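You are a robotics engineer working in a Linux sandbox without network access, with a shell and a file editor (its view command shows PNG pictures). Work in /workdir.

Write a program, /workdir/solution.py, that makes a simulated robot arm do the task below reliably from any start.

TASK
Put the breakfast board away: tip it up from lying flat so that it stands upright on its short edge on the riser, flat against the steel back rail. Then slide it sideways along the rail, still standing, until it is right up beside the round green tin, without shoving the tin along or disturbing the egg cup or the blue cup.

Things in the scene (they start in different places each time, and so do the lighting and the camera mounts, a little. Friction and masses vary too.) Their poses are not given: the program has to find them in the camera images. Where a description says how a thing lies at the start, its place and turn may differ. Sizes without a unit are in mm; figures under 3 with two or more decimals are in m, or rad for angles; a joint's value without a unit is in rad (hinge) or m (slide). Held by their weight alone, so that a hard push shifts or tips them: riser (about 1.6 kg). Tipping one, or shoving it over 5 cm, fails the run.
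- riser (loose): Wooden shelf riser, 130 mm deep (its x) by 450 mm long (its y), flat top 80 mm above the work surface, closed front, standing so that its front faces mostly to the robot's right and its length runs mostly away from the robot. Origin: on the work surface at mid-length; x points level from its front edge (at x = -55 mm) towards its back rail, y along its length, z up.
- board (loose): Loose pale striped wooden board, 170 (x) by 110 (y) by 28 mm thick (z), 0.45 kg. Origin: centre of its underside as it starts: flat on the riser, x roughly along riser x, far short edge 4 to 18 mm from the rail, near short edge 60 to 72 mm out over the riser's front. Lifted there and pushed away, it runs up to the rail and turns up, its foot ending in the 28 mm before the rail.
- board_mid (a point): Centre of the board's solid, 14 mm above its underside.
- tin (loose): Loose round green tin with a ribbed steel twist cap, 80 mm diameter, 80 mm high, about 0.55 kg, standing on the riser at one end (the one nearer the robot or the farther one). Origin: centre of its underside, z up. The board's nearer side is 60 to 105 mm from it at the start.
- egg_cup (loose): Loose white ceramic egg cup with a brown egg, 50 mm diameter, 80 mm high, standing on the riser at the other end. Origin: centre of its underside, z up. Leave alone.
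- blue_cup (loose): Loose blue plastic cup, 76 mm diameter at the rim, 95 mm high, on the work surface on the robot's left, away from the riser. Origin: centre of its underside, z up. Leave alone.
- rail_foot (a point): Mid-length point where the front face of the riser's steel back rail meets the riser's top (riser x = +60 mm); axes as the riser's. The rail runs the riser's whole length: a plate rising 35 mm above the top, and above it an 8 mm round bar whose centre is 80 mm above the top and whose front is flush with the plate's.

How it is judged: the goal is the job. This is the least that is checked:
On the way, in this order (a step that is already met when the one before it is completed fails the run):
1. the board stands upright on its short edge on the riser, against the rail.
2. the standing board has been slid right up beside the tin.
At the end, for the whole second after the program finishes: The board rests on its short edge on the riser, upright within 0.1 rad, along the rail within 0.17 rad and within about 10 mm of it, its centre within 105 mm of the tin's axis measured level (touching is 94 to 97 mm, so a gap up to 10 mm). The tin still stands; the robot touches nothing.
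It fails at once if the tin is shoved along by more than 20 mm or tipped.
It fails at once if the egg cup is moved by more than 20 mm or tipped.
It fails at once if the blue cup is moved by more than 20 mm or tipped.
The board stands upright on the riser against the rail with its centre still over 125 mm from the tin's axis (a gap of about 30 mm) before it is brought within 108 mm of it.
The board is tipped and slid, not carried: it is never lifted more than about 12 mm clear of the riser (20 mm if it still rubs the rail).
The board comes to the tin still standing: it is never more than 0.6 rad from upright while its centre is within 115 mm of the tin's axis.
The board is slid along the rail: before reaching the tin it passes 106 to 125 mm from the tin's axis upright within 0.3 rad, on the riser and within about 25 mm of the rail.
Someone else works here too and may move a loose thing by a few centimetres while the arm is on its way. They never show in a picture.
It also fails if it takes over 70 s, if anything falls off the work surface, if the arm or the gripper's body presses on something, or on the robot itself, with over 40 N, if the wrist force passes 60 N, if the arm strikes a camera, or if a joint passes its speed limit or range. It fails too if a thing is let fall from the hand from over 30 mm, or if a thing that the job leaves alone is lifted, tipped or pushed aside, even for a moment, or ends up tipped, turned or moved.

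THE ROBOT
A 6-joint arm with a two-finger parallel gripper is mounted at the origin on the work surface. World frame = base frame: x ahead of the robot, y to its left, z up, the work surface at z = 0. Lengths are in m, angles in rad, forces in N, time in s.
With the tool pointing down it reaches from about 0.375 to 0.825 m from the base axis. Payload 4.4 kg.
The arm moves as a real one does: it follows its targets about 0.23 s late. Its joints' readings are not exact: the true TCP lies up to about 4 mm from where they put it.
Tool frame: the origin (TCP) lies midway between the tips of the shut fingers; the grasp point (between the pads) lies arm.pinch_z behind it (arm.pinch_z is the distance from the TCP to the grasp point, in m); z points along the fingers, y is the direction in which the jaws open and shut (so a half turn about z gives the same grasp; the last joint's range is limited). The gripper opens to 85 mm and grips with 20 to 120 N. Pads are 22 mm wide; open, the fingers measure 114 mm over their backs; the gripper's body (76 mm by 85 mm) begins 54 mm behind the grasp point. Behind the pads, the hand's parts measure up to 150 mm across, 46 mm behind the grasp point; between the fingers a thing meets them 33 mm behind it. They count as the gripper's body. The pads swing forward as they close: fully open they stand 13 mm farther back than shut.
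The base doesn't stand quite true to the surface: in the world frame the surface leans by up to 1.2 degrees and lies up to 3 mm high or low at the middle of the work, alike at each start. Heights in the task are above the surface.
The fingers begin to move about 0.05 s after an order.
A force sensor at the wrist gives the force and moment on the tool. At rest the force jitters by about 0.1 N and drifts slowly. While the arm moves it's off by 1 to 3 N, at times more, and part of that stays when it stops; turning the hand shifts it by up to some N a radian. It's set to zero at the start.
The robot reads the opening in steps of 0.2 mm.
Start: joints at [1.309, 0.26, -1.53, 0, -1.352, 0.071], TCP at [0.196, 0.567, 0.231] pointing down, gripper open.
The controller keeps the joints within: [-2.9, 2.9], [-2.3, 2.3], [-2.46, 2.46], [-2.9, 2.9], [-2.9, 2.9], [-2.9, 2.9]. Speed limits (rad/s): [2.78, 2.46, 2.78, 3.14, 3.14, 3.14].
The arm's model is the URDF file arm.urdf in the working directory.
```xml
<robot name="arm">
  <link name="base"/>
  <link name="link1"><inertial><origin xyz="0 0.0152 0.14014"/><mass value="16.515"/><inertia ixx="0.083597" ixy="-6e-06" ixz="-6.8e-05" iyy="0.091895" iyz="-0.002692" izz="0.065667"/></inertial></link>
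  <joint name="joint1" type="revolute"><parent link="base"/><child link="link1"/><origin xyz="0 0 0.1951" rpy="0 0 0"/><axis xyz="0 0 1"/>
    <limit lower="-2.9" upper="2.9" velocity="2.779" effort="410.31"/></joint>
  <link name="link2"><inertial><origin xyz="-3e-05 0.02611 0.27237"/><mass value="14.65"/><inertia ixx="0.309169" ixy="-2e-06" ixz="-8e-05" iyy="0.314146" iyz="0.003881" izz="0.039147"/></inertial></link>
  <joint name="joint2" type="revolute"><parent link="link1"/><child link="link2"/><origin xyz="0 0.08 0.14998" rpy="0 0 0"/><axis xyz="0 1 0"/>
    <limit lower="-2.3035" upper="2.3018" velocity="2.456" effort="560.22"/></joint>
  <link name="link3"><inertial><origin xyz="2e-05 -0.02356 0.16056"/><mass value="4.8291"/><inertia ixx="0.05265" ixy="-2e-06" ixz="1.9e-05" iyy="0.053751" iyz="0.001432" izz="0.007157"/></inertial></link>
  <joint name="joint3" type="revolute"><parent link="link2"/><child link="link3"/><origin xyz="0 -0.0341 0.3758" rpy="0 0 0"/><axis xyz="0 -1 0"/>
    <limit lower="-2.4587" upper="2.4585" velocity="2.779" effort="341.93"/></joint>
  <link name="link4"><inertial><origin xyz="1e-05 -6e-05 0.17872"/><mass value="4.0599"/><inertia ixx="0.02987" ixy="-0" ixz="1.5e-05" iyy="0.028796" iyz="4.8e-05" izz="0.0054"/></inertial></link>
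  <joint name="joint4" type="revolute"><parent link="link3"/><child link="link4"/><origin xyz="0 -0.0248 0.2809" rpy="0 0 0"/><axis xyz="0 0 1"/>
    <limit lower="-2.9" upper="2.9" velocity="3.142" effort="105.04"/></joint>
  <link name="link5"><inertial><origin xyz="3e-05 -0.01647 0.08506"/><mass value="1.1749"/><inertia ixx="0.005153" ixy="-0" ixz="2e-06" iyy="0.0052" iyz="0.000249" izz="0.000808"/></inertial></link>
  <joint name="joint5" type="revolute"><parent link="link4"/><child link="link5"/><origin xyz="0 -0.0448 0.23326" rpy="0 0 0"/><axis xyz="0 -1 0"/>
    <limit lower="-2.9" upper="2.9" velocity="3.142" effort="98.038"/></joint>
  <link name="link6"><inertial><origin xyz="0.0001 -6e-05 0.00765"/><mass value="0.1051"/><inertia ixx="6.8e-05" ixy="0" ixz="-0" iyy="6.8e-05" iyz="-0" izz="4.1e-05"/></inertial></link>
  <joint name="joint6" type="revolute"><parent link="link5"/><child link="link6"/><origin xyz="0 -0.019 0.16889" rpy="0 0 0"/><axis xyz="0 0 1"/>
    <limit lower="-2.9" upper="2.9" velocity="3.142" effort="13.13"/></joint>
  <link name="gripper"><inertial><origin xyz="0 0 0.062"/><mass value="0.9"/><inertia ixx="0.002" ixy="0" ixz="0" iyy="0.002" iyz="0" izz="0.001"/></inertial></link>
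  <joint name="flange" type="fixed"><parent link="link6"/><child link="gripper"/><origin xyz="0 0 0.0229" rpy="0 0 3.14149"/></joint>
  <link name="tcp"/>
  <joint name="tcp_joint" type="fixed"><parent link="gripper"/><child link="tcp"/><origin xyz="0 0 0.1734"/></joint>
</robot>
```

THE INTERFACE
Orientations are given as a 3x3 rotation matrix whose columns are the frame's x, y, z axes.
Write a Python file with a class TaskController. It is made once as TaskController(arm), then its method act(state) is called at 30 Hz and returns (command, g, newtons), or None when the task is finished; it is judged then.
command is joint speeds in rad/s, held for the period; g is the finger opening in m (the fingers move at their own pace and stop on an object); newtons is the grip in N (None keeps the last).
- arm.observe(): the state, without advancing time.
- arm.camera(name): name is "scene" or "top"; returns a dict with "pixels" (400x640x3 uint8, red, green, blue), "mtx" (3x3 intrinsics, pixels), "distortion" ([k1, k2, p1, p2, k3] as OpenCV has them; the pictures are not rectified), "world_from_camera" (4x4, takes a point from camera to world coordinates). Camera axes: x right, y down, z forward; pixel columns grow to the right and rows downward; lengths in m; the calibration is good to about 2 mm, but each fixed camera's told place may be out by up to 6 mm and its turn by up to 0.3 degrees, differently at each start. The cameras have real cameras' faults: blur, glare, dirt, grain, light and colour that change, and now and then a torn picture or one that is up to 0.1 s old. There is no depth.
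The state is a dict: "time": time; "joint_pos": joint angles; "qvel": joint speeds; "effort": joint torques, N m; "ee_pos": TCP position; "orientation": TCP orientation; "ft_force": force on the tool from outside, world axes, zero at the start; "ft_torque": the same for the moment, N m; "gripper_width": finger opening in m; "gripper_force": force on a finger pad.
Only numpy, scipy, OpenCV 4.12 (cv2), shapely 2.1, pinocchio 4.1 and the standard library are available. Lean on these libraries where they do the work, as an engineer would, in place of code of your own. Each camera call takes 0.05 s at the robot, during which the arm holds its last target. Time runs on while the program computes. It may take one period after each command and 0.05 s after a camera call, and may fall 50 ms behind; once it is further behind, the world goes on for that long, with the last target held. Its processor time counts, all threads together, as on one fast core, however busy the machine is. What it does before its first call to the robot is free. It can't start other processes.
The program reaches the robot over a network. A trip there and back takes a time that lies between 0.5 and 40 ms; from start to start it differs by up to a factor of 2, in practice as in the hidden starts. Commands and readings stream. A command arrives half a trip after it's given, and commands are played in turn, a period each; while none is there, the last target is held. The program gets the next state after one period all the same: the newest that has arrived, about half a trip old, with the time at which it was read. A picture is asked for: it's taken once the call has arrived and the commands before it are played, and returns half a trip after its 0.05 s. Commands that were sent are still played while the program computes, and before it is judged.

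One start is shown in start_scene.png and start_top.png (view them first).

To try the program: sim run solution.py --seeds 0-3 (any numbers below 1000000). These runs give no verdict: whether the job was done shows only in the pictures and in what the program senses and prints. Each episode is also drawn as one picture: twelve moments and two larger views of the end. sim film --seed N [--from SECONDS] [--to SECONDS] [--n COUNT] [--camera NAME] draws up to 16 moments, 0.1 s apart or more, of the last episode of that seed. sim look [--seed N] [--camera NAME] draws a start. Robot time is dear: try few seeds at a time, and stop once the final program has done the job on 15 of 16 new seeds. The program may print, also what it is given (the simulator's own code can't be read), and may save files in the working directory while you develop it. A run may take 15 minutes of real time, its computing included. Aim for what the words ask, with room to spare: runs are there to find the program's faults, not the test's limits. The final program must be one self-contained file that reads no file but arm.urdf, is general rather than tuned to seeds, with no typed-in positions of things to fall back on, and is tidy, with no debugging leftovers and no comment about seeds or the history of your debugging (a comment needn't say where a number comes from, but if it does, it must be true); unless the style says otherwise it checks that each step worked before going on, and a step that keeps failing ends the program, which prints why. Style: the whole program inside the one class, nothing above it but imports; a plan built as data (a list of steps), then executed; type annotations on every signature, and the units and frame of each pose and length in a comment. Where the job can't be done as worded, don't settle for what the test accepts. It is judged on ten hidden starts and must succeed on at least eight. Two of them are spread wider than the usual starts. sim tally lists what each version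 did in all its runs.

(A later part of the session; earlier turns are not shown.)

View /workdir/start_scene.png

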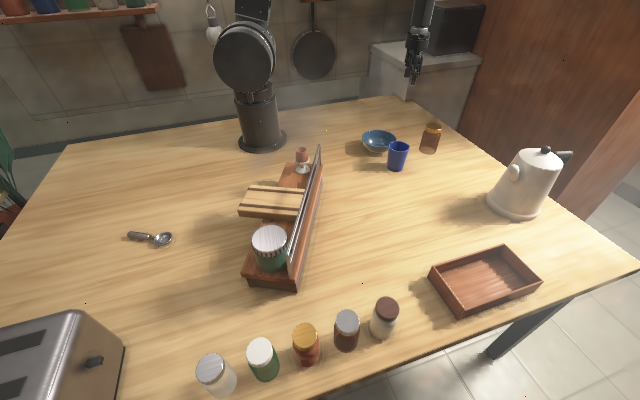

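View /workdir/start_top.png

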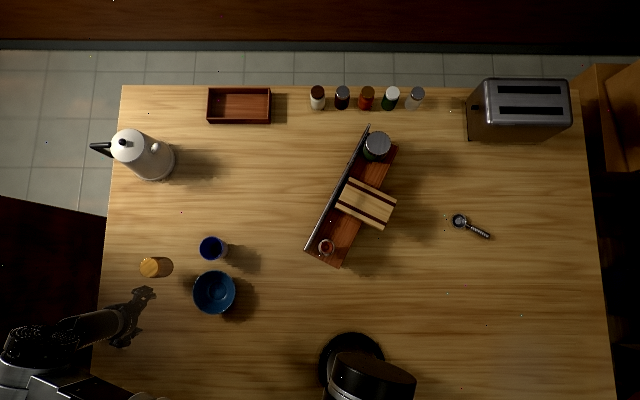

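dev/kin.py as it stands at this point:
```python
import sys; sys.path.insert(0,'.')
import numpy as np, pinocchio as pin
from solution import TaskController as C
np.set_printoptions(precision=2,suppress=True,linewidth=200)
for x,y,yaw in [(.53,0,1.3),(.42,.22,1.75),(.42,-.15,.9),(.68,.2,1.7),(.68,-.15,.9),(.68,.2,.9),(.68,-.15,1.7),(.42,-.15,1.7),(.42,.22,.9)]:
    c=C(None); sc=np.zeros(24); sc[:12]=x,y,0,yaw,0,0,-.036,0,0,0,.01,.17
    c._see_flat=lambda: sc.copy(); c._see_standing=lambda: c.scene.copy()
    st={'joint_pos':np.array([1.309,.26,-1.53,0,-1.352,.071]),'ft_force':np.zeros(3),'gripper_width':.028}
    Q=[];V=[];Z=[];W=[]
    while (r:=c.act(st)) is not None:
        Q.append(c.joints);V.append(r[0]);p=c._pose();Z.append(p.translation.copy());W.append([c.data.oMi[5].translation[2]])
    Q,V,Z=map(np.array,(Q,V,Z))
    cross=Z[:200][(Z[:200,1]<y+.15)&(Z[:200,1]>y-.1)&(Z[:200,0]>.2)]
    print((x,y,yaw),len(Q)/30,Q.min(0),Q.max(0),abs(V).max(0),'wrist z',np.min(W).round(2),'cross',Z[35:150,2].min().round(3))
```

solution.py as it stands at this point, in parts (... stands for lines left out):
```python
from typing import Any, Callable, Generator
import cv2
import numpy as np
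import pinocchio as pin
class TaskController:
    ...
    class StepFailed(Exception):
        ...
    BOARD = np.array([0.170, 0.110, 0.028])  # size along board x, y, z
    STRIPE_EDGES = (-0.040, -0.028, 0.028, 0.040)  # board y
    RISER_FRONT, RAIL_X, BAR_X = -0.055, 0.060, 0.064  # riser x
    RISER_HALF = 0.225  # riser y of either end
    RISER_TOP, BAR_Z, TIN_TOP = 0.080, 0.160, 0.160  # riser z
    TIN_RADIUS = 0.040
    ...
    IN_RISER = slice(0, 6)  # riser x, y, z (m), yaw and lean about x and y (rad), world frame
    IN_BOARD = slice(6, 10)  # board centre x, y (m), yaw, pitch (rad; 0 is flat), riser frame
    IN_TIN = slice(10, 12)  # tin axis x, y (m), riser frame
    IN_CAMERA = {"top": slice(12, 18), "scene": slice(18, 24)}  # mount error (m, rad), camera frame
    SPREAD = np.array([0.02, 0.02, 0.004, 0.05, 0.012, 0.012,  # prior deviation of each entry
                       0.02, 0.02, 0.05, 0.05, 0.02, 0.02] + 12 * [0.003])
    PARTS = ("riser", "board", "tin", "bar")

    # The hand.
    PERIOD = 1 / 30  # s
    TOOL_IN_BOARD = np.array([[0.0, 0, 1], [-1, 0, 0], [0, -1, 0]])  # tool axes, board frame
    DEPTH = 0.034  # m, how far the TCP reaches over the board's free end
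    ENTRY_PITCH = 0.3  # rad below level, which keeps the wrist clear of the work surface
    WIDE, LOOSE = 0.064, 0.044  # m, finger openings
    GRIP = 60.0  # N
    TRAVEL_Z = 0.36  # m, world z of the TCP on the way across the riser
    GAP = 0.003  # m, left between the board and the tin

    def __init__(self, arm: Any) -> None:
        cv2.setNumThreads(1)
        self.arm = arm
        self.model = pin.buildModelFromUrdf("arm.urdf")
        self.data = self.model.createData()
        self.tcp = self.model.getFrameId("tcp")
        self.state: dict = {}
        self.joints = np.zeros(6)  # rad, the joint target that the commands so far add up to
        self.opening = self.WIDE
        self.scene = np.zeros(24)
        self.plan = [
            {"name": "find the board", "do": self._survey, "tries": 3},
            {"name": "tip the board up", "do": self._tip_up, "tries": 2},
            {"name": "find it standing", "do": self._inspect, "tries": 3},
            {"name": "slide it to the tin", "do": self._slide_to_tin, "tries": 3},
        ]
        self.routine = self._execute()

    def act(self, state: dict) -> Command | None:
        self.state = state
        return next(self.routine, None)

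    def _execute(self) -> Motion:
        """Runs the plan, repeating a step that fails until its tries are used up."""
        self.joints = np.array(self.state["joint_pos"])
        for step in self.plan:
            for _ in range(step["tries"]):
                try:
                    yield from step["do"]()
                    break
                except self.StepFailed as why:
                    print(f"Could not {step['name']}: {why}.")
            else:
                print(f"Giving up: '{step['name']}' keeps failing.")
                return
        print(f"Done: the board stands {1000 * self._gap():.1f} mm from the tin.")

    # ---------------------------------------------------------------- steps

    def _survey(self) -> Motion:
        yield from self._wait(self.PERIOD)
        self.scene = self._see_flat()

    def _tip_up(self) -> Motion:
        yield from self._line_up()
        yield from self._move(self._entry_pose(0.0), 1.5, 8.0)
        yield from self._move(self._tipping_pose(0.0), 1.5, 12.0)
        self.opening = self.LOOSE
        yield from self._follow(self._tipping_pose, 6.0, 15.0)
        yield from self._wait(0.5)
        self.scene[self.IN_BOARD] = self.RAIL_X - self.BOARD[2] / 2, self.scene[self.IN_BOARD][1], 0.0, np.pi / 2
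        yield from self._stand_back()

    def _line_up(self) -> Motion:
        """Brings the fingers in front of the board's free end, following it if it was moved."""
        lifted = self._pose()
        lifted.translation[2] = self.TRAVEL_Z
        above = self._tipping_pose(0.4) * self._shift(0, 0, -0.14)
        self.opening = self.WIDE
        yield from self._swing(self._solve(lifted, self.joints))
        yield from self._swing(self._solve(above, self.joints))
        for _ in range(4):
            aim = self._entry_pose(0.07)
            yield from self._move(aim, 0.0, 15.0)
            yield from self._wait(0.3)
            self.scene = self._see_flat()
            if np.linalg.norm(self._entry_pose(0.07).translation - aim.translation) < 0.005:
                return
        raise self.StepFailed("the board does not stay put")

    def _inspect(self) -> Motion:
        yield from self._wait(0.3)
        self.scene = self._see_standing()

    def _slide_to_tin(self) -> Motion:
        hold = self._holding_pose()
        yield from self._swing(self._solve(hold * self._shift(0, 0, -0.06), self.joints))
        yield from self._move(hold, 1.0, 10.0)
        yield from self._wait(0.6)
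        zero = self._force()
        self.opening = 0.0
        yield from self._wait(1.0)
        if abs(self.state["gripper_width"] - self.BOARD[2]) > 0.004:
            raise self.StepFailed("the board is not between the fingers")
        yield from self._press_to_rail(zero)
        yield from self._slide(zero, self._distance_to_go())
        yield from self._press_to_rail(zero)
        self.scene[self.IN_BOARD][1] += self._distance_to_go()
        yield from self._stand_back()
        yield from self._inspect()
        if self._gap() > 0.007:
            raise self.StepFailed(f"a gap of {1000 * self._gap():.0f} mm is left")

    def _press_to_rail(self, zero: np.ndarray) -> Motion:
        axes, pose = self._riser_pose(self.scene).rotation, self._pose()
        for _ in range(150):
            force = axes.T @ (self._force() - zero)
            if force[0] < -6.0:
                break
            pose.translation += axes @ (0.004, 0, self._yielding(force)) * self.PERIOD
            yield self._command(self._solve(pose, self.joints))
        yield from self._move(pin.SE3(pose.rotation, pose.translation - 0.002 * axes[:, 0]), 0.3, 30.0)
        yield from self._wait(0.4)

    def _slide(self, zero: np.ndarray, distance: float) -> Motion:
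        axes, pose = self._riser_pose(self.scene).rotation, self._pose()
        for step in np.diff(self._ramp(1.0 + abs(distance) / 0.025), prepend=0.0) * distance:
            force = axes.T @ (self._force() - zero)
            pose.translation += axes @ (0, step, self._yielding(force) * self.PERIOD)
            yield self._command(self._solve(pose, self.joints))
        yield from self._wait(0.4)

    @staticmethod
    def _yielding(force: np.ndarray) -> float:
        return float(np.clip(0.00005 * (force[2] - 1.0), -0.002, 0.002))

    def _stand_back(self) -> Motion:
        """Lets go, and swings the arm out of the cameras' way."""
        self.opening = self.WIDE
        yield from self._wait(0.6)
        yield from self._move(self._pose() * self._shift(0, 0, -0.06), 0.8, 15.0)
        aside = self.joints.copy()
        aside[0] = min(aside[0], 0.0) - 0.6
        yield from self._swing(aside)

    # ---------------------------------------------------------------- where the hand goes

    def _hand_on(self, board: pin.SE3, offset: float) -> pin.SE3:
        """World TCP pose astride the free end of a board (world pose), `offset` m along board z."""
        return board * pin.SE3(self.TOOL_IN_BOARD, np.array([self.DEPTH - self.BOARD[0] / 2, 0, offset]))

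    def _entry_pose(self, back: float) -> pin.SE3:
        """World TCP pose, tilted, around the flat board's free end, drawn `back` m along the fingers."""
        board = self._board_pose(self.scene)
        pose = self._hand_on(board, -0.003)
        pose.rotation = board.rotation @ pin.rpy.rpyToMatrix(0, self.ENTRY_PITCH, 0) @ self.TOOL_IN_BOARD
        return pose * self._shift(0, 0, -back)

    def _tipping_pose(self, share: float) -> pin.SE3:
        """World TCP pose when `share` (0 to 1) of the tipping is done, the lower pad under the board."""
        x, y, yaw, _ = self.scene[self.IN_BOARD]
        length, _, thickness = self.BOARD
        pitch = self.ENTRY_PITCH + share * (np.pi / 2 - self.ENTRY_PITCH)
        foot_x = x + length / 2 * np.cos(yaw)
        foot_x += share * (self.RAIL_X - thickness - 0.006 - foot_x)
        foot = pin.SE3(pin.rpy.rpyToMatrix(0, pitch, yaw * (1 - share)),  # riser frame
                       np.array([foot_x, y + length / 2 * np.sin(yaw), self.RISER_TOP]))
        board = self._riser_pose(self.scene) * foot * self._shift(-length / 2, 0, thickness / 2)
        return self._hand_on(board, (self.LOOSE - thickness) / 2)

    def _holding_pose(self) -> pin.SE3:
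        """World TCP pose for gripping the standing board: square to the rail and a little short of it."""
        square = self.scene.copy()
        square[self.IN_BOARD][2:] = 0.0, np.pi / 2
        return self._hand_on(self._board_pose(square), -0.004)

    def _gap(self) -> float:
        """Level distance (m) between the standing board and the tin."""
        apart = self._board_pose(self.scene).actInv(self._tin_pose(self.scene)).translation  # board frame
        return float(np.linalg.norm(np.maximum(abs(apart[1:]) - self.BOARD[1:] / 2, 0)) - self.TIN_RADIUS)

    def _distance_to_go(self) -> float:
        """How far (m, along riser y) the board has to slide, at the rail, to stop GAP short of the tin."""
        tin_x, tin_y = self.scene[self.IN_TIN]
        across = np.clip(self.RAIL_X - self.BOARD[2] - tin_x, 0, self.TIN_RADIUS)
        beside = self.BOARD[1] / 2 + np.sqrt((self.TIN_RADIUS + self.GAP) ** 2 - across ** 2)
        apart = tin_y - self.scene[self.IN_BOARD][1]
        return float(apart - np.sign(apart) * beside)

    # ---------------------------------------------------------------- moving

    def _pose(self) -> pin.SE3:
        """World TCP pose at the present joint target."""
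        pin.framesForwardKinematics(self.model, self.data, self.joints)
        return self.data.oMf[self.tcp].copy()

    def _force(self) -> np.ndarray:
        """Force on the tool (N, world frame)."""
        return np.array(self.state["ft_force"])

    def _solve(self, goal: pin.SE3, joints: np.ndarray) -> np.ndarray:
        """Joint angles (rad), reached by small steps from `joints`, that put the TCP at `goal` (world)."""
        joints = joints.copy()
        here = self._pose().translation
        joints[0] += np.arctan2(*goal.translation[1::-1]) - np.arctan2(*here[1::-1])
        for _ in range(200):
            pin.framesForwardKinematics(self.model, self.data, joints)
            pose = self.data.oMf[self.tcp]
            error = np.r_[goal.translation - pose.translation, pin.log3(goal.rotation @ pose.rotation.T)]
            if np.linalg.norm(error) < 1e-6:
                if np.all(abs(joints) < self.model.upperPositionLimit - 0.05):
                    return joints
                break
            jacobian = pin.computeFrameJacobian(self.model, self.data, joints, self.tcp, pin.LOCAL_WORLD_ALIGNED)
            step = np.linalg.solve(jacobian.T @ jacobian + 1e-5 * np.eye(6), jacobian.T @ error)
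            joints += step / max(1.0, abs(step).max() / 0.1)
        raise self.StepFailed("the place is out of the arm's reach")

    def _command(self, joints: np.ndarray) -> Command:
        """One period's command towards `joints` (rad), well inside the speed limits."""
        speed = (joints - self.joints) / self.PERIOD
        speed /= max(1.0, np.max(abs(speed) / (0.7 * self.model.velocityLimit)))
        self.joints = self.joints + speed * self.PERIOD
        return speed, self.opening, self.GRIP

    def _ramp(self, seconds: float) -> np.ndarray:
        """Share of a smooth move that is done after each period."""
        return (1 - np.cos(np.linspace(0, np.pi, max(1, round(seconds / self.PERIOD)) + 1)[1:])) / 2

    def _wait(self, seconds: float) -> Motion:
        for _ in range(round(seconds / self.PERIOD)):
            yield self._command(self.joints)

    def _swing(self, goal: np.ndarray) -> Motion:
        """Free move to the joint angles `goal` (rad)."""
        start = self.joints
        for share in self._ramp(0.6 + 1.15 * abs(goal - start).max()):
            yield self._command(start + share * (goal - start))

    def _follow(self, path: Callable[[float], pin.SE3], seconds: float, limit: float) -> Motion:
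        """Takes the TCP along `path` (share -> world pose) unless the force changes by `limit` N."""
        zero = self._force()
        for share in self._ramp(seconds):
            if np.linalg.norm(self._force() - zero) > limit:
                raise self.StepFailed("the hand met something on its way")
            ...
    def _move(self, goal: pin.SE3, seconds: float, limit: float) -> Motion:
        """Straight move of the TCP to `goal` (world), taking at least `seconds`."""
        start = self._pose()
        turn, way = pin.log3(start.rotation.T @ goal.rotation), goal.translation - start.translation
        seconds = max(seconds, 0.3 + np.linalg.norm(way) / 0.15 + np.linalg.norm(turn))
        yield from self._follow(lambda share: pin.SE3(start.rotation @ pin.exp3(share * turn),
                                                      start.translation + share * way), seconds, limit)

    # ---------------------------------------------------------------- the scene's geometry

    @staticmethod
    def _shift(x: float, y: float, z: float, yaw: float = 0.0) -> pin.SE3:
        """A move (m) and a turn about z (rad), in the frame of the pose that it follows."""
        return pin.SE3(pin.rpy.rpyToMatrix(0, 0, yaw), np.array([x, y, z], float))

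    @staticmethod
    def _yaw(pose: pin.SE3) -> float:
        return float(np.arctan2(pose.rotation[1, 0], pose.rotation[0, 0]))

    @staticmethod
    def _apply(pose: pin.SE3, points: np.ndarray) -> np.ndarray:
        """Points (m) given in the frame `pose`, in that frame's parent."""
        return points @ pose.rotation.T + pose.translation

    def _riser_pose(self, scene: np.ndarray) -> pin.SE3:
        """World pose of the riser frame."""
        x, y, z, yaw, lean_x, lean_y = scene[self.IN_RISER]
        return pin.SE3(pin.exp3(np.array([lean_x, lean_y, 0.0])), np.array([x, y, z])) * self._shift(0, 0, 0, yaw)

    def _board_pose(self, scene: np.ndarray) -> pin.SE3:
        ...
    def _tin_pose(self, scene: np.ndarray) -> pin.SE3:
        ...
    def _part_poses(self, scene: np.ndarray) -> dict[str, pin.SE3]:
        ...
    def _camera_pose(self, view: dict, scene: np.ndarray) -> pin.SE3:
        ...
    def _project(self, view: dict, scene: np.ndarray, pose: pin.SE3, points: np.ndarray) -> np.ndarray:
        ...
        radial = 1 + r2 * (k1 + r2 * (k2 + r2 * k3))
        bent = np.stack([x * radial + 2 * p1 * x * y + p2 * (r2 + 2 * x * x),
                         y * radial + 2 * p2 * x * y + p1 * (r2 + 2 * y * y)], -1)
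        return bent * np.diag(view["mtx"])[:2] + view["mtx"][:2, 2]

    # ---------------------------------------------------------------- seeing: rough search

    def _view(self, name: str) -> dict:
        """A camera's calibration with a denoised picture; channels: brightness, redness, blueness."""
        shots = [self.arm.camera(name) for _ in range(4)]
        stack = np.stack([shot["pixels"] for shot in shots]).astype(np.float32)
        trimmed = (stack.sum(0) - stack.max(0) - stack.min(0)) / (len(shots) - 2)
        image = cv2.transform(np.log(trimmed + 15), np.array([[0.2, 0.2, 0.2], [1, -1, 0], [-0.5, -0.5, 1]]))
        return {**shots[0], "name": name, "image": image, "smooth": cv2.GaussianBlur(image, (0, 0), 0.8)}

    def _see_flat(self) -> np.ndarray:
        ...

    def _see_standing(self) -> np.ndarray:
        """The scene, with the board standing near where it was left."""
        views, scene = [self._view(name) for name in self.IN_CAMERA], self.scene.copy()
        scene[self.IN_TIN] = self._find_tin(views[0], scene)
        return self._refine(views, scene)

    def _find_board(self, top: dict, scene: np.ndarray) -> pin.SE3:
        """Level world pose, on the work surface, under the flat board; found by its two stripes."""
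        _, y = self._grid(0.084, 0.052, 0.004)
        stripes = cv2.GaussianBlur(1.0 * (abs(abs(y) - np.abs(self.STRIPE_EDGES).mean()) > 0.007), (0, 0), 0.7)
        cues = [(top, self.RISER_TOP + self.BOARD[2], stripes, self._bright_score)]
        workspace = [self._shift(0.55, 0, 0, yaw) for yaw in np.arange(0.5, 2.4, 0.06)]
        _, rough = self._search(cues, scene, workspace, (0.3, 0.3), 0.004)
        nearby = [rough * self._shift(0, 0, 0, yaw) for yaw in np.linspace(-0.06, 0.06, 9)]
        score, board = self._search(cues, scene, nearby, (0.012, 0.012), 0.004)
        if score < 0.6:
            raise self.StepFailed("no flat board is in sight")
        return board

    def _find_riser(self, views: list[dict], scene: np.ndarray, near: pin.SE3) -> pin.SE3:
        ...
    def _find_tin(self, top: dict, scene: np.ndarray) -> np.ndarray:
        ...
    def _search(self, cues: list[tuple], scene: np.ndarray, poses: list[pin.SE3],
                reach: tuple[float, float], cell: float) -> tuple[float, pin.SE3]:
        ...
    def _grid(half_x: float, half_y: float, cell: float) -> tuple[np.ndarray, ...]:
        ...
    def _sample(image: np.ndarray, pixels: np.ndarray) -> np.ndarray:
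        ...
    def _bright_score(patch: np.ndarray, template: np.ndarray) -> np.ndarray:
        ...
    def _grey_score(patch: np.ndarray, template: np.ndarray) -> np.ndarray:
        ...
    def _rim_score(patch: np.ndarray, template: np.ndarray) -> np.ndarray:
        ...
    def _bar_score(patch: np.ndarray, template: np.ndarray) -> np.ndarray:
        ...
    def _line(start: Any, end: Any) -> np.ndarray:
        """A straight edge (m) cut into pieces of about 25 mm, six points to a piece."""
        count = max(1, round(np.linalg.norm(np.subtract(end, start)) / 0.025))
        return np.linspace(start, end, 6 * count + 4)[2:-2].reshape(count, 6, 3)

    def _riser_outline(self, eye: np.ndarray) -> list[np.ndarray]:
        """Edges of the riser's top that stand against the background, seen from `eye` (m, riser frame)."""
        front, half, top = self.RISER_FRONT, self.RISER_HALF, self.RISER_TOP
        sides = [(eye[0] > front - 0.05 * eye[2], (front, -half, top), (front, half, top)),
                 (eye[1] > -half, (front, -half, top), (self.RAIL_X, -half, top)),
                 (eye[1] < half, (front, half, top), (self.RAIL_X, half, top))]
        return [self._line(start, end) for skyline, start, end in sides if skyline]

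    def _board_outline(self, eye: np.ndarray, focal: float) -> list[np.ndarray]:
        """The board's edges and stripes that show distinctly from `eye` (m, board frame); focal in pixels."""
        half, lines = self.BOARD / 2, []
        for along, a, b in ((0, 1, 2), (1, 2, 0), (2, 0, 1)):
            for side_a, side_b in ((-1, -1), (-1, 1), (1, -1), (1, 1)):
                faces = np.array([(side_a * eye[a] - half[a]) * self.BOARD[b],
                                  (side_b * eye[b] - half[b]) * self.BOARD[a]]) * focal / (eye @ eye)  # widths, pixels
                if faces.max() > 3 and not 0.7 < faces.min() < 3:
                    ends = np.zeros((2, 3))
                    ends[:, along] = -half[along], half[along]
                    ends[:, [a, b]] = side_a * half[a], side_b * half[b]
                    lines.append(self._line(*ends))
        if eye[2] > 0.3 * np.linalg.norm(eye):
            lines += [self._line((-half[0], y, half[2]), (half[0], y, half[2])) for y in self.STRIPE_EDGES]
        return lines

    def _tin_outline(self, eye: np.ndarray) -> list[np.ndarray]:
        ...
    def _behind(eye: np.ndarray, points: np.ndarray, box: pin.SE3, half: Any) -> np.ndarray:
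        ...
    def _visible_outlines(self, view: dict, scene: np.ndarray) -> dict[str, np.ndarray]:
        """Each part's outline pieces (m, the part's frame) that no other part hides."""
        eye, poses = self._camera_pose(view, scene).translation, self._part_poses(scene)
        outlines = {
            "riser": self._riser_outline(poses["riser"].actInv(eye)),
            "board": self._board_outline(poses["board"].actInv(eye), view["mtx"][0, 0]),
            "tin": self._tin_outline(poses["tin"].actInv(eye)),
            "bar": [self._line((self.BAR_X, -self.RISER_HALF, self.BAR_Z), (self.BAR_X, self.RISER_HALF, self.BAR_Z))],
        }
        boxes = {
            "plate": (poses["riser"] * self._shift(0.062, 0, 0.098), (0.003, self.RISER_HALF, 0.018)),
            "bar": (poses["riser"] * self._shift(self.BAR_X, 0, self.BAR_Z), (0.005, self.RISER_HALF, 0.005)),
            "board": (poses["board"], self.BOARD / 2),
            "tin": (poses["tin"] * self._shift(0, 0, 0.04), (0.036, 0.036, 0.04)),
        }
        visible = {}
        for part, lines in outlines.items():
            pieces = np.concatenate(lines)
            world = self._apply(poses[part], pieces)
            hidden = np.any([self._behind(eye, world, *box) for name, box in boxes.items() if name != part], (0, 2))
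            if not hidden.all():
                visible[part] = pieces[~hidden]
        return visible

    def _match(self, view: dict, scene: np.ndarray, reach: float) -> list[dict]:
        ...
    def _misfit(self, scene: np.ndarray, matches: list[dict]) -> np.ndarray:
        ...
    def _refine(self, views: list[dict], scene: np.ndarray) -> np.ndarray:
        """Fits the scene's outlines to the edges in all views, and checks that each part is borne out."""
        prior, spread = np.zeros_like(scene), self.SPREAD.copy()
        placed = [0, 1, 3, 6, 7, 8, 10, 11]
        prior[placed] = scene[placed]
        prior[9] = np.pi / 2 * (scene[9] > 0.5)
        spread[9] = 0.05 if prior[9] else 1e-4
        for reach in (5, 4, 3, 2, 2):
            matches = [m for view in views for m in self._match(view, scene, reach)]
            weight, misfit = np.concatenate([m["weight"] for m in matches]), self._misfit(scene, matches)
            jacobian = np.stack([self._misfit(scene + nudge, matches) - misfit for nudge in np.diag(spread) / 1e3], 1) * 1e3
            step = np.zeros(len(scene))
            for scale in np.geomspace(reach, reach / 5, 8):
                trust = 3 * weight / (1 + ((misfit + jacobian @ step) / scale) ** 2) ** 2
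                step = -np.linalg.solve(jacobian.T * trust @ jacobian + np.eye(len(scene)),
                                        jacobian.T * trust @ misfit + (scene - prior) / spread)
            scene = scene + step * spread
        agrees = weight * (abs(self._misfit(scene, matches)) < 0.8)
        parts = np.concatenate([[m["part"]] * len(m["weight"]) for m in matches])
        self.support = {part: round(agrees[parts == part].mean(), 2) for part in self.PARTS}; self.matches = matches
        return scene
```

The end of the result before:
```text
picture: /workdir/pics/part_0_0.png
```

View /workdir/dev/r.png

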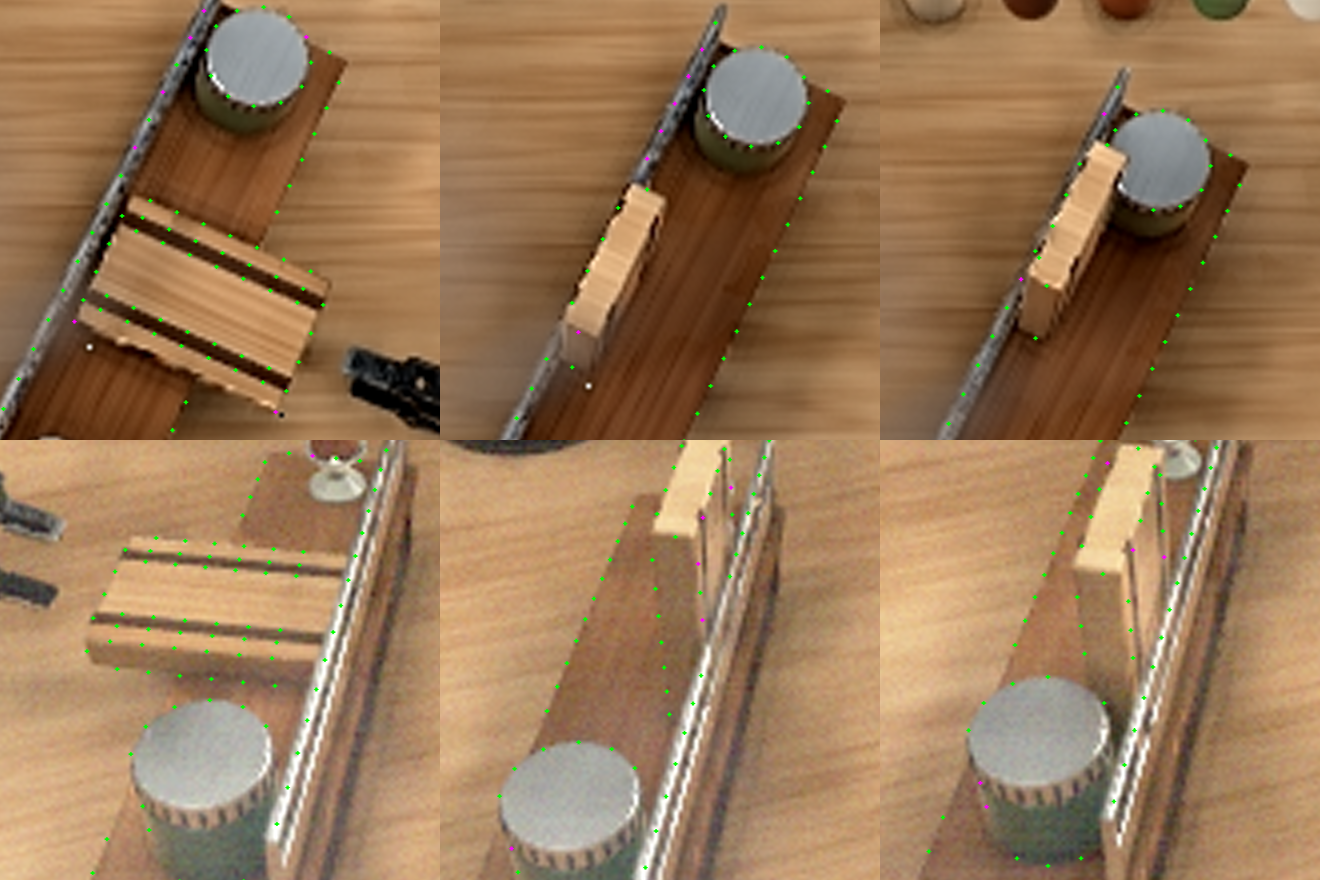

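```bash
cd /workdir; python3 - <<'E'
s=open('solution.py').read()
a=s.index("    # The hand."); b=s.index("    # ---------------------------------------------------------------- moving")
s=s[:a]+'''    # The hand.
    TOOL_IN_BOARD = np.array([[0.0, 0, 1], [-1, 0, 0], [0, -1, 0]])  # tool axes, board frame
    HAND_PITCH = 0.3  # rad below level, which keeps the wrist clear of the work surface
    WIDE, LOOSE, SHUT = 0.064, 0.044, 0.0  # m, finger openings
    GRIP = 30.0  # N
    PAD_HALF = 0.011  # m, along tool x
    DEPTH = 0.034  # m along board x, how far the TCP reaches past the board's free end
    STANDOFF = 0.070  # m along tool z, how far the hand stands back from a working pose
    TRAVEL_Z = 0.36  # m, world z of the TCP on its way across the riser
    PUSH_X, PUSH_Z = 0.052, 0.182  # m, riser x and z of the TCP while pushing: just above the bar and egg
    PUSH_YAW = 0.2  # rad about riser z, so that the push also leans the board on the rail
    PRESS_Z = 0.135  # m, riser z of the TCP while pressing the board to the rail: between plate and bar

    # Aims and limits.
    GAP, GAP_LIMIT = 0.003, 0.006  # m, level, between board and tin: aimed at, and accepted
    RAIL_GAP_LIMIT = 0.005  # m along riser x, accepted between board and rail
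    MOVED = 0.006  # m, world: a larger change between two looks means that the board was moved
    PERIOD = 1 / 30  # s
    LAST_START = 60.0  # s, after which no step is begun

    def __init__(self, arm: Any) -> None:
        cv2.setNumThreads(1)
        self.arm = arm
        self.model = pin.buildModelFromUrdf("arm.urdf")
        self.data = self.model.createData()
        self.tcp = self.model.getFrameId("tcp")
        self.state: dict = {}
        self.joints = np.zeros(6)  # rad, the joint target that the commands so far add up to
        self.trail: list[np.ndarray] = []  # rad, joint targets since the hand was last clear of everything
        self.opening = self.WIDE  # m
        self.scene = np.zeros(24)
        # A step that fails is followed by the step named in "then", until its tries are used up.
        self.plan = [
            {"name": "find the board", "do": self._survey, "tries": 2, "then": "find the board"},
            {"name": "cross the riser", "do": self._cross, "tries": 2, "then": "find the board"},
            {"name": "line up", "do": self._line_up, "tries": 5, "then": "line up"},
            {"name": "hook the free end", "do": self._hook, "tries": 3, "then": "line up"},
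            {"name": "tip the board up", "do": self._tip_up, "tries": 2, "then": "find the board"},
            {"name": "stand it against the rail", "do": self._seat, "tries": 3, "then": "stand it against the rail"},
            {"name": "slide it to the tin", "do": self._slide, "tries": 3, "then": "slide it to the tin"},
            {"name": "leave it against the rail", "do": self._seat, "tries": 2, "then": "leave it against the rail"},
            {"name": "confirm the gap", "do": self._confirm, "tries": 3, "then": "slide it to the tin"},
        ]
        self.routine = self._execute()

    def act(self, state: dict) -> Command | None:
        self.state = state
        return next(self.routine, None)

    def _execute(self) -> Motion:
        """Runs the plan. After a failure the hand first goes back the way it came."""
        self.joints = np.array(self.state["joint_pos"])
        names, failures, index = [step["name"] for step in self.plan], [0] * len(self.plan), 0
        while index < len(self.plan):
            step = self.plan[index]
            if self.state["time"] > self.LAST_START:
                print(f"Giving up: no time is left to {step['name']}.")
                return
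            try:
                yield from step["do"]()
                index += 1
            except self.StepFailed as why:
                print(f"Could not {step['name']}: {why}.")
                yield from self._retrace()
                failures[index] += 1
                if failures[index] == step["tries"]:
                    print(f"Giving up: '{step['name']}' failed {step['tries']} times.")
                    return
                index = names.index(step["then"])
        print(f"Done: the board stands {1000 * self._tin_gap():.1f} mm from the tin "
              f"and {1000 * self._rail_gap():.1f} mm from the rail.")

    # ---------------------------------------------------------------- steps

    def _survey(self) -> Motion:
        yield from self._look(self._see_flat)

    def _cross(self) -> Motion:
        """Takes the hand high over everything to the front of the riser."""
        self.opening = self.WIDE
        lifted = self._pose()  # world
        lifted.translation[2] = self.TRAVEL_Z
        yield from self._swing(lifted)
        yield from self._swing(self._via_pose())

    def _line_up(self) -> Motion:
        """Points the fingers at the board's free end, and checks that it is still there."""
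        self.opening = self.WIDE
        yield from self._move(self._back(self._hook_pose()), clear=True)
        yield from self._check_unmoved()

    def _hook(self) -> Motion:
        """Puts one finger under the board's free end and the other over it."""
        yield from self._move(self._hook_pose(), 1.3, 8.0)
        yield from self._check_unmoved()

    def _check_unmoved(self) -> Motion:
        before = self._hook_pose().translation  # world
        yield from self._look(self._see_flat)
        if np.linalg.norm(self._hook_pose().translation - before) > self.MOVED:
            raise self.StepFailed("the board has been moved")

    def _tip_up(self) -> Motion:
        """Swings the free end up on the lower pad. The jaws stay loose, so the foot keeps to the riser."""
        yield from self._move(self._tipping_pose(0.0), 1.5)
        self.opening = self.LOOSE
        yield from self._follow(self._tipping_pose, 6.0, 15.0)
        yield from self._wait(0.6)
        self.trail.clear()
        self.scene[self.IN_BOARD] = self.RAIL_X - self.BOARD[2] / 2, self.scene[self.IN_BOARD][1], 0.0, np.pi / 2
        self.opening = self.WIDE
        yield from self._move(self._back(self._pose()), 1.0, clear=True)
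        self.opening = self.SHUT
        yield from self._swing(self._via_pose())
        yield from self._move(self._back(self._push_pose()), clear=True)
        yield from self._look(self._see_standing)

    def _seat(self) -> Motion:
        """If the standing board is off the rail, presses its face gently home with the fingertips."""
        if self._rail_gap() <= self.RAIL_GAP_LIMIT:
            return
        home = self._front_pose(self.RAIL_X - self.BOARD[2], self.scene[self.IN_BOARD][1], self.PRESS_Z)
        inwards = self._riser_pose(self.scene).rotation[:, 0]  # world
        yield from self._move(self._moved(home, -self.STANDOFF * inwards), clear=True)
        yield from self._move(self._moved(home, -(self._rail_gap() + 0.014) * inwards))
        yield from self._wait(0.5)
        zero, pose, end = self._force(), self._pose(), self._moved(home, 0.006 * inwards)
        while (zero - self._force()) @ inwards < 3.5 and (end.translation - pose.translation) @ inwards > 0:
            pose = self._moved(pose, 0.005 * self.PERIOD * inwards)
            yield self._command(self._solve(pose))
        yield from self._move(self._moved(home, -self.STANDOFF * inwards), limit=30.0, clear=True)
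        yield from self._look(self._see_standing)
        if self._rail_gap() > self.RAIL_GAP_LIMIT:
            raise self.StepFailed(f"it is {1000 * self._rail_gap():.0f} mm off the rail")

    def _slide(self) -> Motion:
        """Pushes the board's trailing edge with the side of the shut fingers, looking after each push."""
        yield from self._move(self._back(self._push_pose()), clear=True)
        yield from self._move(self._push_pose(), limit=8.0)
        for _ in range(7):
            yield from self._look(self._see_standing)
            to_go = self._distance_to_go()
            if to_go < 0.0015:
                break
            push = to_go if to_go < 0.008 else max(to_go / 2, min(to_go - 0.005, 0.02))
            way = self._riser_pose(self.scene).rotation @ (0.03 * push, self._tin_side() * push, 0)  # world
            yield from self._move(self._moved(self._pose(), way), 0.8 + push / 0.035, 10.0)
        away = self._riser_pose(self.scene).rotation @ (0, -self._tin_side() * 0.012, 0)  # world
        yield from self._move(self._moved(self._pose(), away), 0.6)
        yield from self._move(self._back(self._pose()), clear=True)
        yield from self._look(self._see_standing)

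    def _confirm(self) -> Motion:
        yield from self._wait(0.2)
        if self._tin_gap() > self.GAP_LIMIT:
            raise self.StepFailed(f"the board is {1000 * self._tin_gap():.0f} mm from the tin")

    # ---------------------------------------------------------------- where the hand goes

    def _front_pose(self, x: float, y: float, z: float, yaw: float = 0.0, pitch: float = HAND_PITCH) -> pin.SE3:
        """World TCP pose at riser (x, y, z) (m), pointing at the rail, turned by `yaw` and down by `pitch`."""
        local = pin.SE3(pin.rpy.rpyToMatrix(0, pitch, yaw) @ self.TOOL_IN_BOARD, np.array([x, y, z]))
        return self._riser_pose(self.scene) * local

    def _via_pose(self) -> pin.SE3:
        """World TCP pose over the riser's front, higher than the standing board."""
        return self._front_pose(self.RISER_FRONT, self.scene[self.IN_BOARD][1], 0.29, pitch=0.8)

    def _hook_pose(self) -> pin.SE3:
        """World TCP pose with the open fingers around the flat board's free end."""
        x, y, yaw, _ = self.scene[self.IN_BOARD]
        reach = self.DEPTH - self.BOARD[0] / 2
        height = self.RISER_TOP + self.BOARD[2] / 2 - 0.003
        return self._front_pose(x + reach * np.cos(yaw), y + reach * np.sin(yaw), height, yaw)

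    def _tipping_pose(self, share: float) -> pin.SE3:
        """World TCP pose when `share` (0 to 1) of the tipping is done, the lower pad under the board.

        The foot first runs up to the rail, and then gives way as the board's thickness turns into
        the corner. The pad stops just short of upright, from where the board settles by itself.
        """
        x, y, yaw, _ = self.scene[self.IN_BOARD]
        length, _, thickness = self.BOARD
        pitch = self.HAND_PITCH + share * (np.pi / 2 - self.HAND_PITCH)
        at_rail = self.RAIL_X - thickness * np.sin(pitch) + np.interp(share, (0.6, 1.0), (0.002, -0.003))
        foot_x = np.interp(share, (0.0, 0.4), (x + length / 2 * np.cos(yaw), at_rail))
        foot = pin.SE3(pin.rpy.rpyToMatrix(0, pitch, yaw * (1 - share)),  # riser frame
                       np.array([foot_x, y + length / 2 * np.sin(yaw) * (1 - share), self.RISER_TOP]))
        hand = pin.SE3(self.TOOL_IN_BOARD, np.array([self.DEPTH - length, 0, self.LOOSE / 2]))  # from the foot
        return self._riser_pose(self.scene) * foot * hand

    def _push_pose(self) -> pin.SE3:
        """World TCP pose with the shut fingers just clear of the standing board's trailing edge."""
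        side = self._tin_side()
        y = self.scene[self.IN_BOARD][1] - side * (self.BOARD[1] / 2 + self.PAD_HALF + 0.017)
        return self._front_pose(self.PUSH_X, y, self.PUSH_Z, -side * self.PUSH_YAW)

    def _back(self, pose: pin.SE3) -> pin.SE3:
        """A world TCP pose drawn back along the fingers."""
        return pose * self._shift(0, 0, -self.STANDOFF)

    @staticmethod
    def _moved(pose: pin.SE3, way: np.ndarray) -> pin.SE3:
        """A world pose moved by `way` (m, world)."""
        return pin.SE3(pose.rotation, pose.translation + way)

    def _tin_side(self) -> float:
        """+1 if the tin lies towards riser +y from the board, else -1."""
        return float(np.sign(self.scene[self.IN_TIN][1] - self.scene[self.IN_BOARD][1]))

    def _tin_gap(self) -> float:
        """Level distance (m) between the standing board and the tin."""
        apart = self._board_pose(self.scene).actInv(self._tin_pose(self.scene)).translation  # board frame
        return float(np.linalg.norm(np.maximum(abs(apart[1:]) - self.BOARD[1:] / 2, 0)) - self.TIN_RADIUS)

    def _rail_gap(self) -> float:
        """Widest gap (m, along riser x) between the rail and the standing board, up to the bar's height."""
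        x, _, yaw, pitch = self.scene[self.IN_BOARD]
        lean = max(0.0, pitch - np.pi / 2) * self.BOARD[0] / 2
        return float(self.RAIL_X - x - self.BOARD[2] / 2 + abs(yaw) * self.BOARD[1] / 2 + lean)

    def _distance_to_go(self) -> float:
        """How far (m, along riser y) the board has to slide along the rail to stop GAP short of the tin."""
        tin_x, tin_y = self.scene[self.IN_TIN]
        across = np.clip(self.RAIL_X - self.BOARD[2] - tin_x, 0, self.TIN_RADIUS)
        beside = self.BOARD[1] / 2 + np.sqrt((self.TIN_RADIUS + self.GAP) ** 2 - across ** 2)
        return float(abs(tin_y - self.scene[self.IN_BOARD][1]) - beside)

'''+s[b:]
s=s.replace('''    def _solve(self, goal: pin.SE3, joints: np.ndarray) -> np.ndarray:
        """Joint angles (rad), reached by small steps from `joints`, that put the TCP at `goal` (world)."""
        joints = joints.copy()
        here = self._pose().translation
''','''    def _solve(self, goal: pin.SE3) -> np.ndarray:
        """Joint angles (rad), in the arm's present posture, that put the TCP at `goal` (world)."""
        joints, here = self.joints.copy(), self._pose().translation
''')
a=s.index("    def _swing("); b=s.index("    # ---------------------------------------------------------------- the scene's geometry")
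s=s[:a]+'''    def _swing(self, goal: pin.SE3) -> Motion:
        """Move in joint space, high in free air, that takes the TCP to `goal` (world)."""
        start, end = self.joints, self._solve(goal)
        for share in self._ramp(0.6 + 1.15 * abs(end - start).max()):
            yield self._command(start + share * (end - start))

    def _follow(self, path: Callable[[float], pin.SE3], seconds: float, limit: float) -> Motion:
        """Takes the TCP along `path` (share -> world pose), unless the force changes by `limit` N."""
        zero = self._force()
        for share in self._ramp(seconds):
            if np.linalg.norm(self._force() - zero) > limit:
                raise self.StepFailed("the hand met something on its way")
            self.trail.append(self.joints)
            yield self._command(self._solve(path(share)))

    def _move(self, goal: pin.SE3, seconds: float = 0.0, limit: float = 15.0, clear: bool = False) -> Motion:
        """Straight move to `goal` (world) in at least `seconds`; `clear` if it ends clear of everything."""
        start = self._pose()
        turn, way = pin.log3(start.rotation.T @ goal.rotation), goal.translation - start.translation
        seconds = max(seconds, 0.4 + np.linalg.norm(way) / 0.15 + np.linalg.norm(turn))
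        yield from self._follow(lambda share: pin.SE3(start.rotation @ pin.exp3(share * turn),
                                                      start.translation + share * way), seconds, limit)
        if clear:
            self.trail.clear()

    def _retrace(self) -> Motion:
        """Goes back along the trail to where the hand was last clear of everything."""
        while self.trail:
            yield self._command(self.trail.pop())

'''+s[b:]
a=s.index("    def _view("); b=s.index("    def _find_board(")
s=s[:a]+'''    def _look(self, see: Callable[[list[dict]], np.ndarray]) -> Motion:
        """Lets the arm come to rest and updates the scene; poor pictures are taken again."""
        for tries_left in (2, 1, 0):
            yield from self._wait(0.4)
            try:
                self.scene = see([self._view(name) for name in self.IN_CAMERA])
                return
            except self.StepFailed:
                if not tries_left:
                    raise

    def _view(self, name: str) -> dict:
        """A camera's calibration with a denoised picture; channels: brightness, redness, blueness."""
        shots = [self.arm.camera(name) for _ in range(4)]
        stack = np.stack([shot["pixels"] for shot in shots]).astype(np.float32)
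        trimmed = (stack.sum(0) - stack.max(0) - stack.min(0)) / (len(shots) - 2)
        image = cv2.transform(np.log(trimmed + 15), np.array([[0.2, 0.2, 0.2], [1, -1, 0], [-0.5, -0.5, 1]]))
        return {**shots[0], "name": name, "image": image, "smooth": cv2.GaussianBlur(image, (0, 0), 0.8)}

    def _see_flat(self, views: list[dict]) -> np.ndarray:
        """The scene, with the board lying on the riser."""
        scene = np.zeros(24)
        board = self._find_board(views[0], scene)
        riser = self._find_riser(views, scene, board * self._shift(0.036, 0, 0))
        local = riser.actInv(board)
        scene[self.IN_RISER] = *riser.translation, self._yaw(riser), 0.0, 0.0
        scene[self.IN_BOARD] = *local.translation[:2], self._yaw(local), 0.0
        scene[self.IN_TIN] = self._find_tin(views[0], scene)
        return self._refine(views, scene)

    def _see_standing(self, views: list[dict]) -> np.ndarray:
        """The scene, with the board standing near the rail."""
        scene = self.scene.copy()
        scene[self.IN_BOARD] = *self._find_board_end(views, scene), 0.0, np.pi / 2
        scene[self.IN_TIN] = self._find_tin(views[0], scene)
        return self._refine(views, scene)

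    def _find_board_end(self, views: list[dict], scene: np.ndarray) -> np.ndarray:
        """Riser x, y (m) of the standing board; found by the outline of its upper end."""
        cell, riser = 0.002, self._riser_pose(scene)
        x, y = self._grid(self.BOARD[2] / 2, self.BOARD[1] / 2, cell)
        sides, ends = abs(x) > x.max() - cell / 2, abs(y) > y.max() - cell / 2
        inwards = np.dstack([-np.sign(x) * sides, -3 * np.sign(y) * ends])
        cues = [(view, self.RISER_TOP + self.BOARD[0], inwards, self._pale_score) for view in views]
        near = riser * self._shift(self.RAIL_X - self.BOARD[2] / 2 - 0.008, scene[self.IN_BOARD][1], 0)
        score, board = self._search(cues, scene, [near], (0.02, 0.07), cell)
        self.end_score = score
        return riser.actInv(board).translation[:2]

'''+s[b:]
s=s.replace('''    @staticmethod
    def _rim_score(patch: np.ndarray, template: np.ndarray) -> np.ndarray:
        """How well the picture turns redder and darker along the template's arrows (up to 2)."""
        slope = np.dstack(np.gradient(patch[..., 1] - 0.5 * patch[..., 0])[::-1])
        slope /= np.linalg.norm(slope, axis=-1, keepdims=True) + 0.02
        return 2 * cv2.matchTemplate(slope, template, cv2.TM_CCORR) / abs(template).sum()
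''','''    @staticmethod
    def _rise_score(values: np.ndarray, arrows: np.ndarray) -> np.ndarray:
        """How consistently the values rise along a template's arrows (up to 1)."""
        slope = np.dstack(np.gradient(values)[::-1])
        slope /= np.linalg.norm(slope, axis=-1, keepdims=True) + 0.02
        return cv2.matchTemplate(slope, arrows, cv2.TM_CCORR) / abs(arrows).sum()

    def _rim_score(self, patch: np.ndarray, arrows: np.ndarray) -> np.ndarray:
        """Redder and darker along the arrows; it weighs as much as the bar in two views."""
        return 2 * self._rise_score(patch[..., 1] - 0.5 * patch[..., 0], arrows)

    def _pale_score(self, patch: np.ndarray, arrows: np.ndarray) -> np.ndarray:
        """Brighter along the arrows."""
        return self._rise_score(patch[..., 0], arrows)
''')
s=s.replace("count = max(1, round(np.linalg.norm(np.subtract(end, start)) / 0.025))","count = max(2, round(np.linalg.norm(np.subtract(end, start)) / 0.025))")
s=s.replace('''                if faces.max() > 3 and not 0.7 < faces.min() < 3:
''','''                lit_end = standing and -1 in (side_a * (a == 0), side_b * (b == 0))
                if lit_end or (faces.max() > 3 and not 0.7 < faces.min() < 3):
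''').replace("def _board_outline(self, eye: np.ndarray, focal: float)","def _board_outline(self, eye: np.ndarray, focal: float, standing: bool)").replace('view["mtx"][0, 0]),','view["mtx"][0, 0], scene[9] > 0.5),')
s=s.replace('''            "tin": (poses["tin"] * self._shift(0, 0, 0.04), (0.036, 0.036, 0.04)),
''','''            "tin": (poses["tin"] * self._shift(0, 0, 0.04), (0.036, 0.036, 0.04)),
            "fingers": (hand * self._shift(0, 0, -0.02), (0.014, self.opening / 2 + 0.02, 0.024)),
            "hand": (hand * self._shift(0, 0, -0.2), (0.04, 0.06, 0.16)),
''').replace('''        outlines = {
''','''        hand = self._pose()  # world
        outlines = {
''')
s=s.replace("round(agrees[parts == part].mean(), 2) for part in self.PARTS}","round(float(agrees[parts == part].mean()), 2) for part in self.PARTS}; self.support['end']=round(getattr(self,'end_score',0),2)")
open('solution.py','w').write(s)
E
cat > dev/kin.py <<'E'
import sys,io,contextlib; sys.path.insert(0,'.')
import numpy as np, pinocchio as pin
from solution import TaskController as C
np.set_printoptions(precision=2,suppress=True,linewidth=200)
def run(r,rel,side,bear=0.05):
    c=C(None); sc=np.zeros(24); sc[:12]=r*np.cos(bear),r*np.sin(bear),0,rel+bear,0,0,-.036,0,0,0,.01,.17*side
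    c._view=lambda n:None; c._see_flat=lambda v: sc.copy()
    def st_(v):
        s=c.scene.copy(); p=c._riser_pose(s).actInv(c._pose()).translation
        if p[0]>.04 and side*p[1]+.07>side*s[7]: s[7]=p[1]+side*.07
        return s
    c._see_standing=st_
    st={'time':0,'joint_pos':np.array([1.309,.26,-1.53,0,-1.352,.071]),'ft_force':np.zeros(3),'gripper_width':.028}
    Q=[];V=[];o=io.StringIO()
    with contextlib.redirect_stdout(o):
        while (x:=c.act(st)) is not None: Q.append(c.joints);V.append(x[0])
    return ('%4.0fs v%.1f'%(len(Q)/30,abs(np.array(V)).max()) if 'Done' in o.getvalue() else o.getvalue().split('\n')[0][10:20])
for r in(.44,.48,.55,.62,.66,.70):
  for side in(-1,1): print(r,'%2d'%side,[run(r,rel,side) for rel in(.7,.85,1,1.3,1.6,1.75,1.9)])
E
python3 dev/kin.py
```

```text
0.44 -1 ['line up: t', '  33s v1.1', '  33s v1.1', '  32s v1.1', '  32s v1.1', '  32s v1.0', '  32s v1.0']
0.44  1 ['line up: t', 'slide it t', '  33s v1.1', '  32s v1.1', '  32s v1.1', '  32s v1.0', '  32s v1.0']
0.48 -1 ['  32s v1.1', '  32s v1.1', '  32s v1.1', '  32s v1.1', '  32s v1.1', '  32s v1.0', '  32s v1.0']
0.48  1 ['slide it t', 'slide it t', '  32s v1.1', '  32s v1.1', '  32s v1.1', '  32s v1.0', '  32s v1.0']
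0.55 -1 ['  32s v1.1', '  32s v1.1', '  32s v1.1', '  32s v1.1', '  32s v1.1', '  32s v1.0', '  32s v1.0']
0.55  1 ['slide it t', '  32s v1.1', '  32s v1.1', '  32s v1.1', '  32s v1.1', '  32s v1.0', '  32s v1.0']
0.62 -1 ['  32s v1.0', '  32s v1.1', '  32s v1.0', '  32s v1.1', '  32s v1.0', '  32s v1.0', 'line up: t']
0.62  1 ['  32s v1.0', '  32s v1.1', '  32s v1.0', '  32s v1.1', '  32s v1.0', '  32s v1.0', 'line up: t']
0.66 -1 ['  32s v1.0', '  32s v1.0', '  32s v1.0', '  32s v1.0', '  32s v1.0', 'line up: t', 'line up: t']
0.66  1 ['  32s v1.0', '  32s v1.0', '  32s v1.0', '  32s v1.0', '  32s v1.0', 'line up: t', 'line up: t']
0.7 -1 ['  32s v1.0', '  32s v1.0', '  32s v1.0', '  32s v1.0', '  32s v1.0', 'line up: t', 'line up: t']
0.7  1 ['  32s v1.0', '  32s v1.0', '  32s v1.0', '  32s v1.0', '  32s v1.0', 'line up: t', 'line up: t']
```

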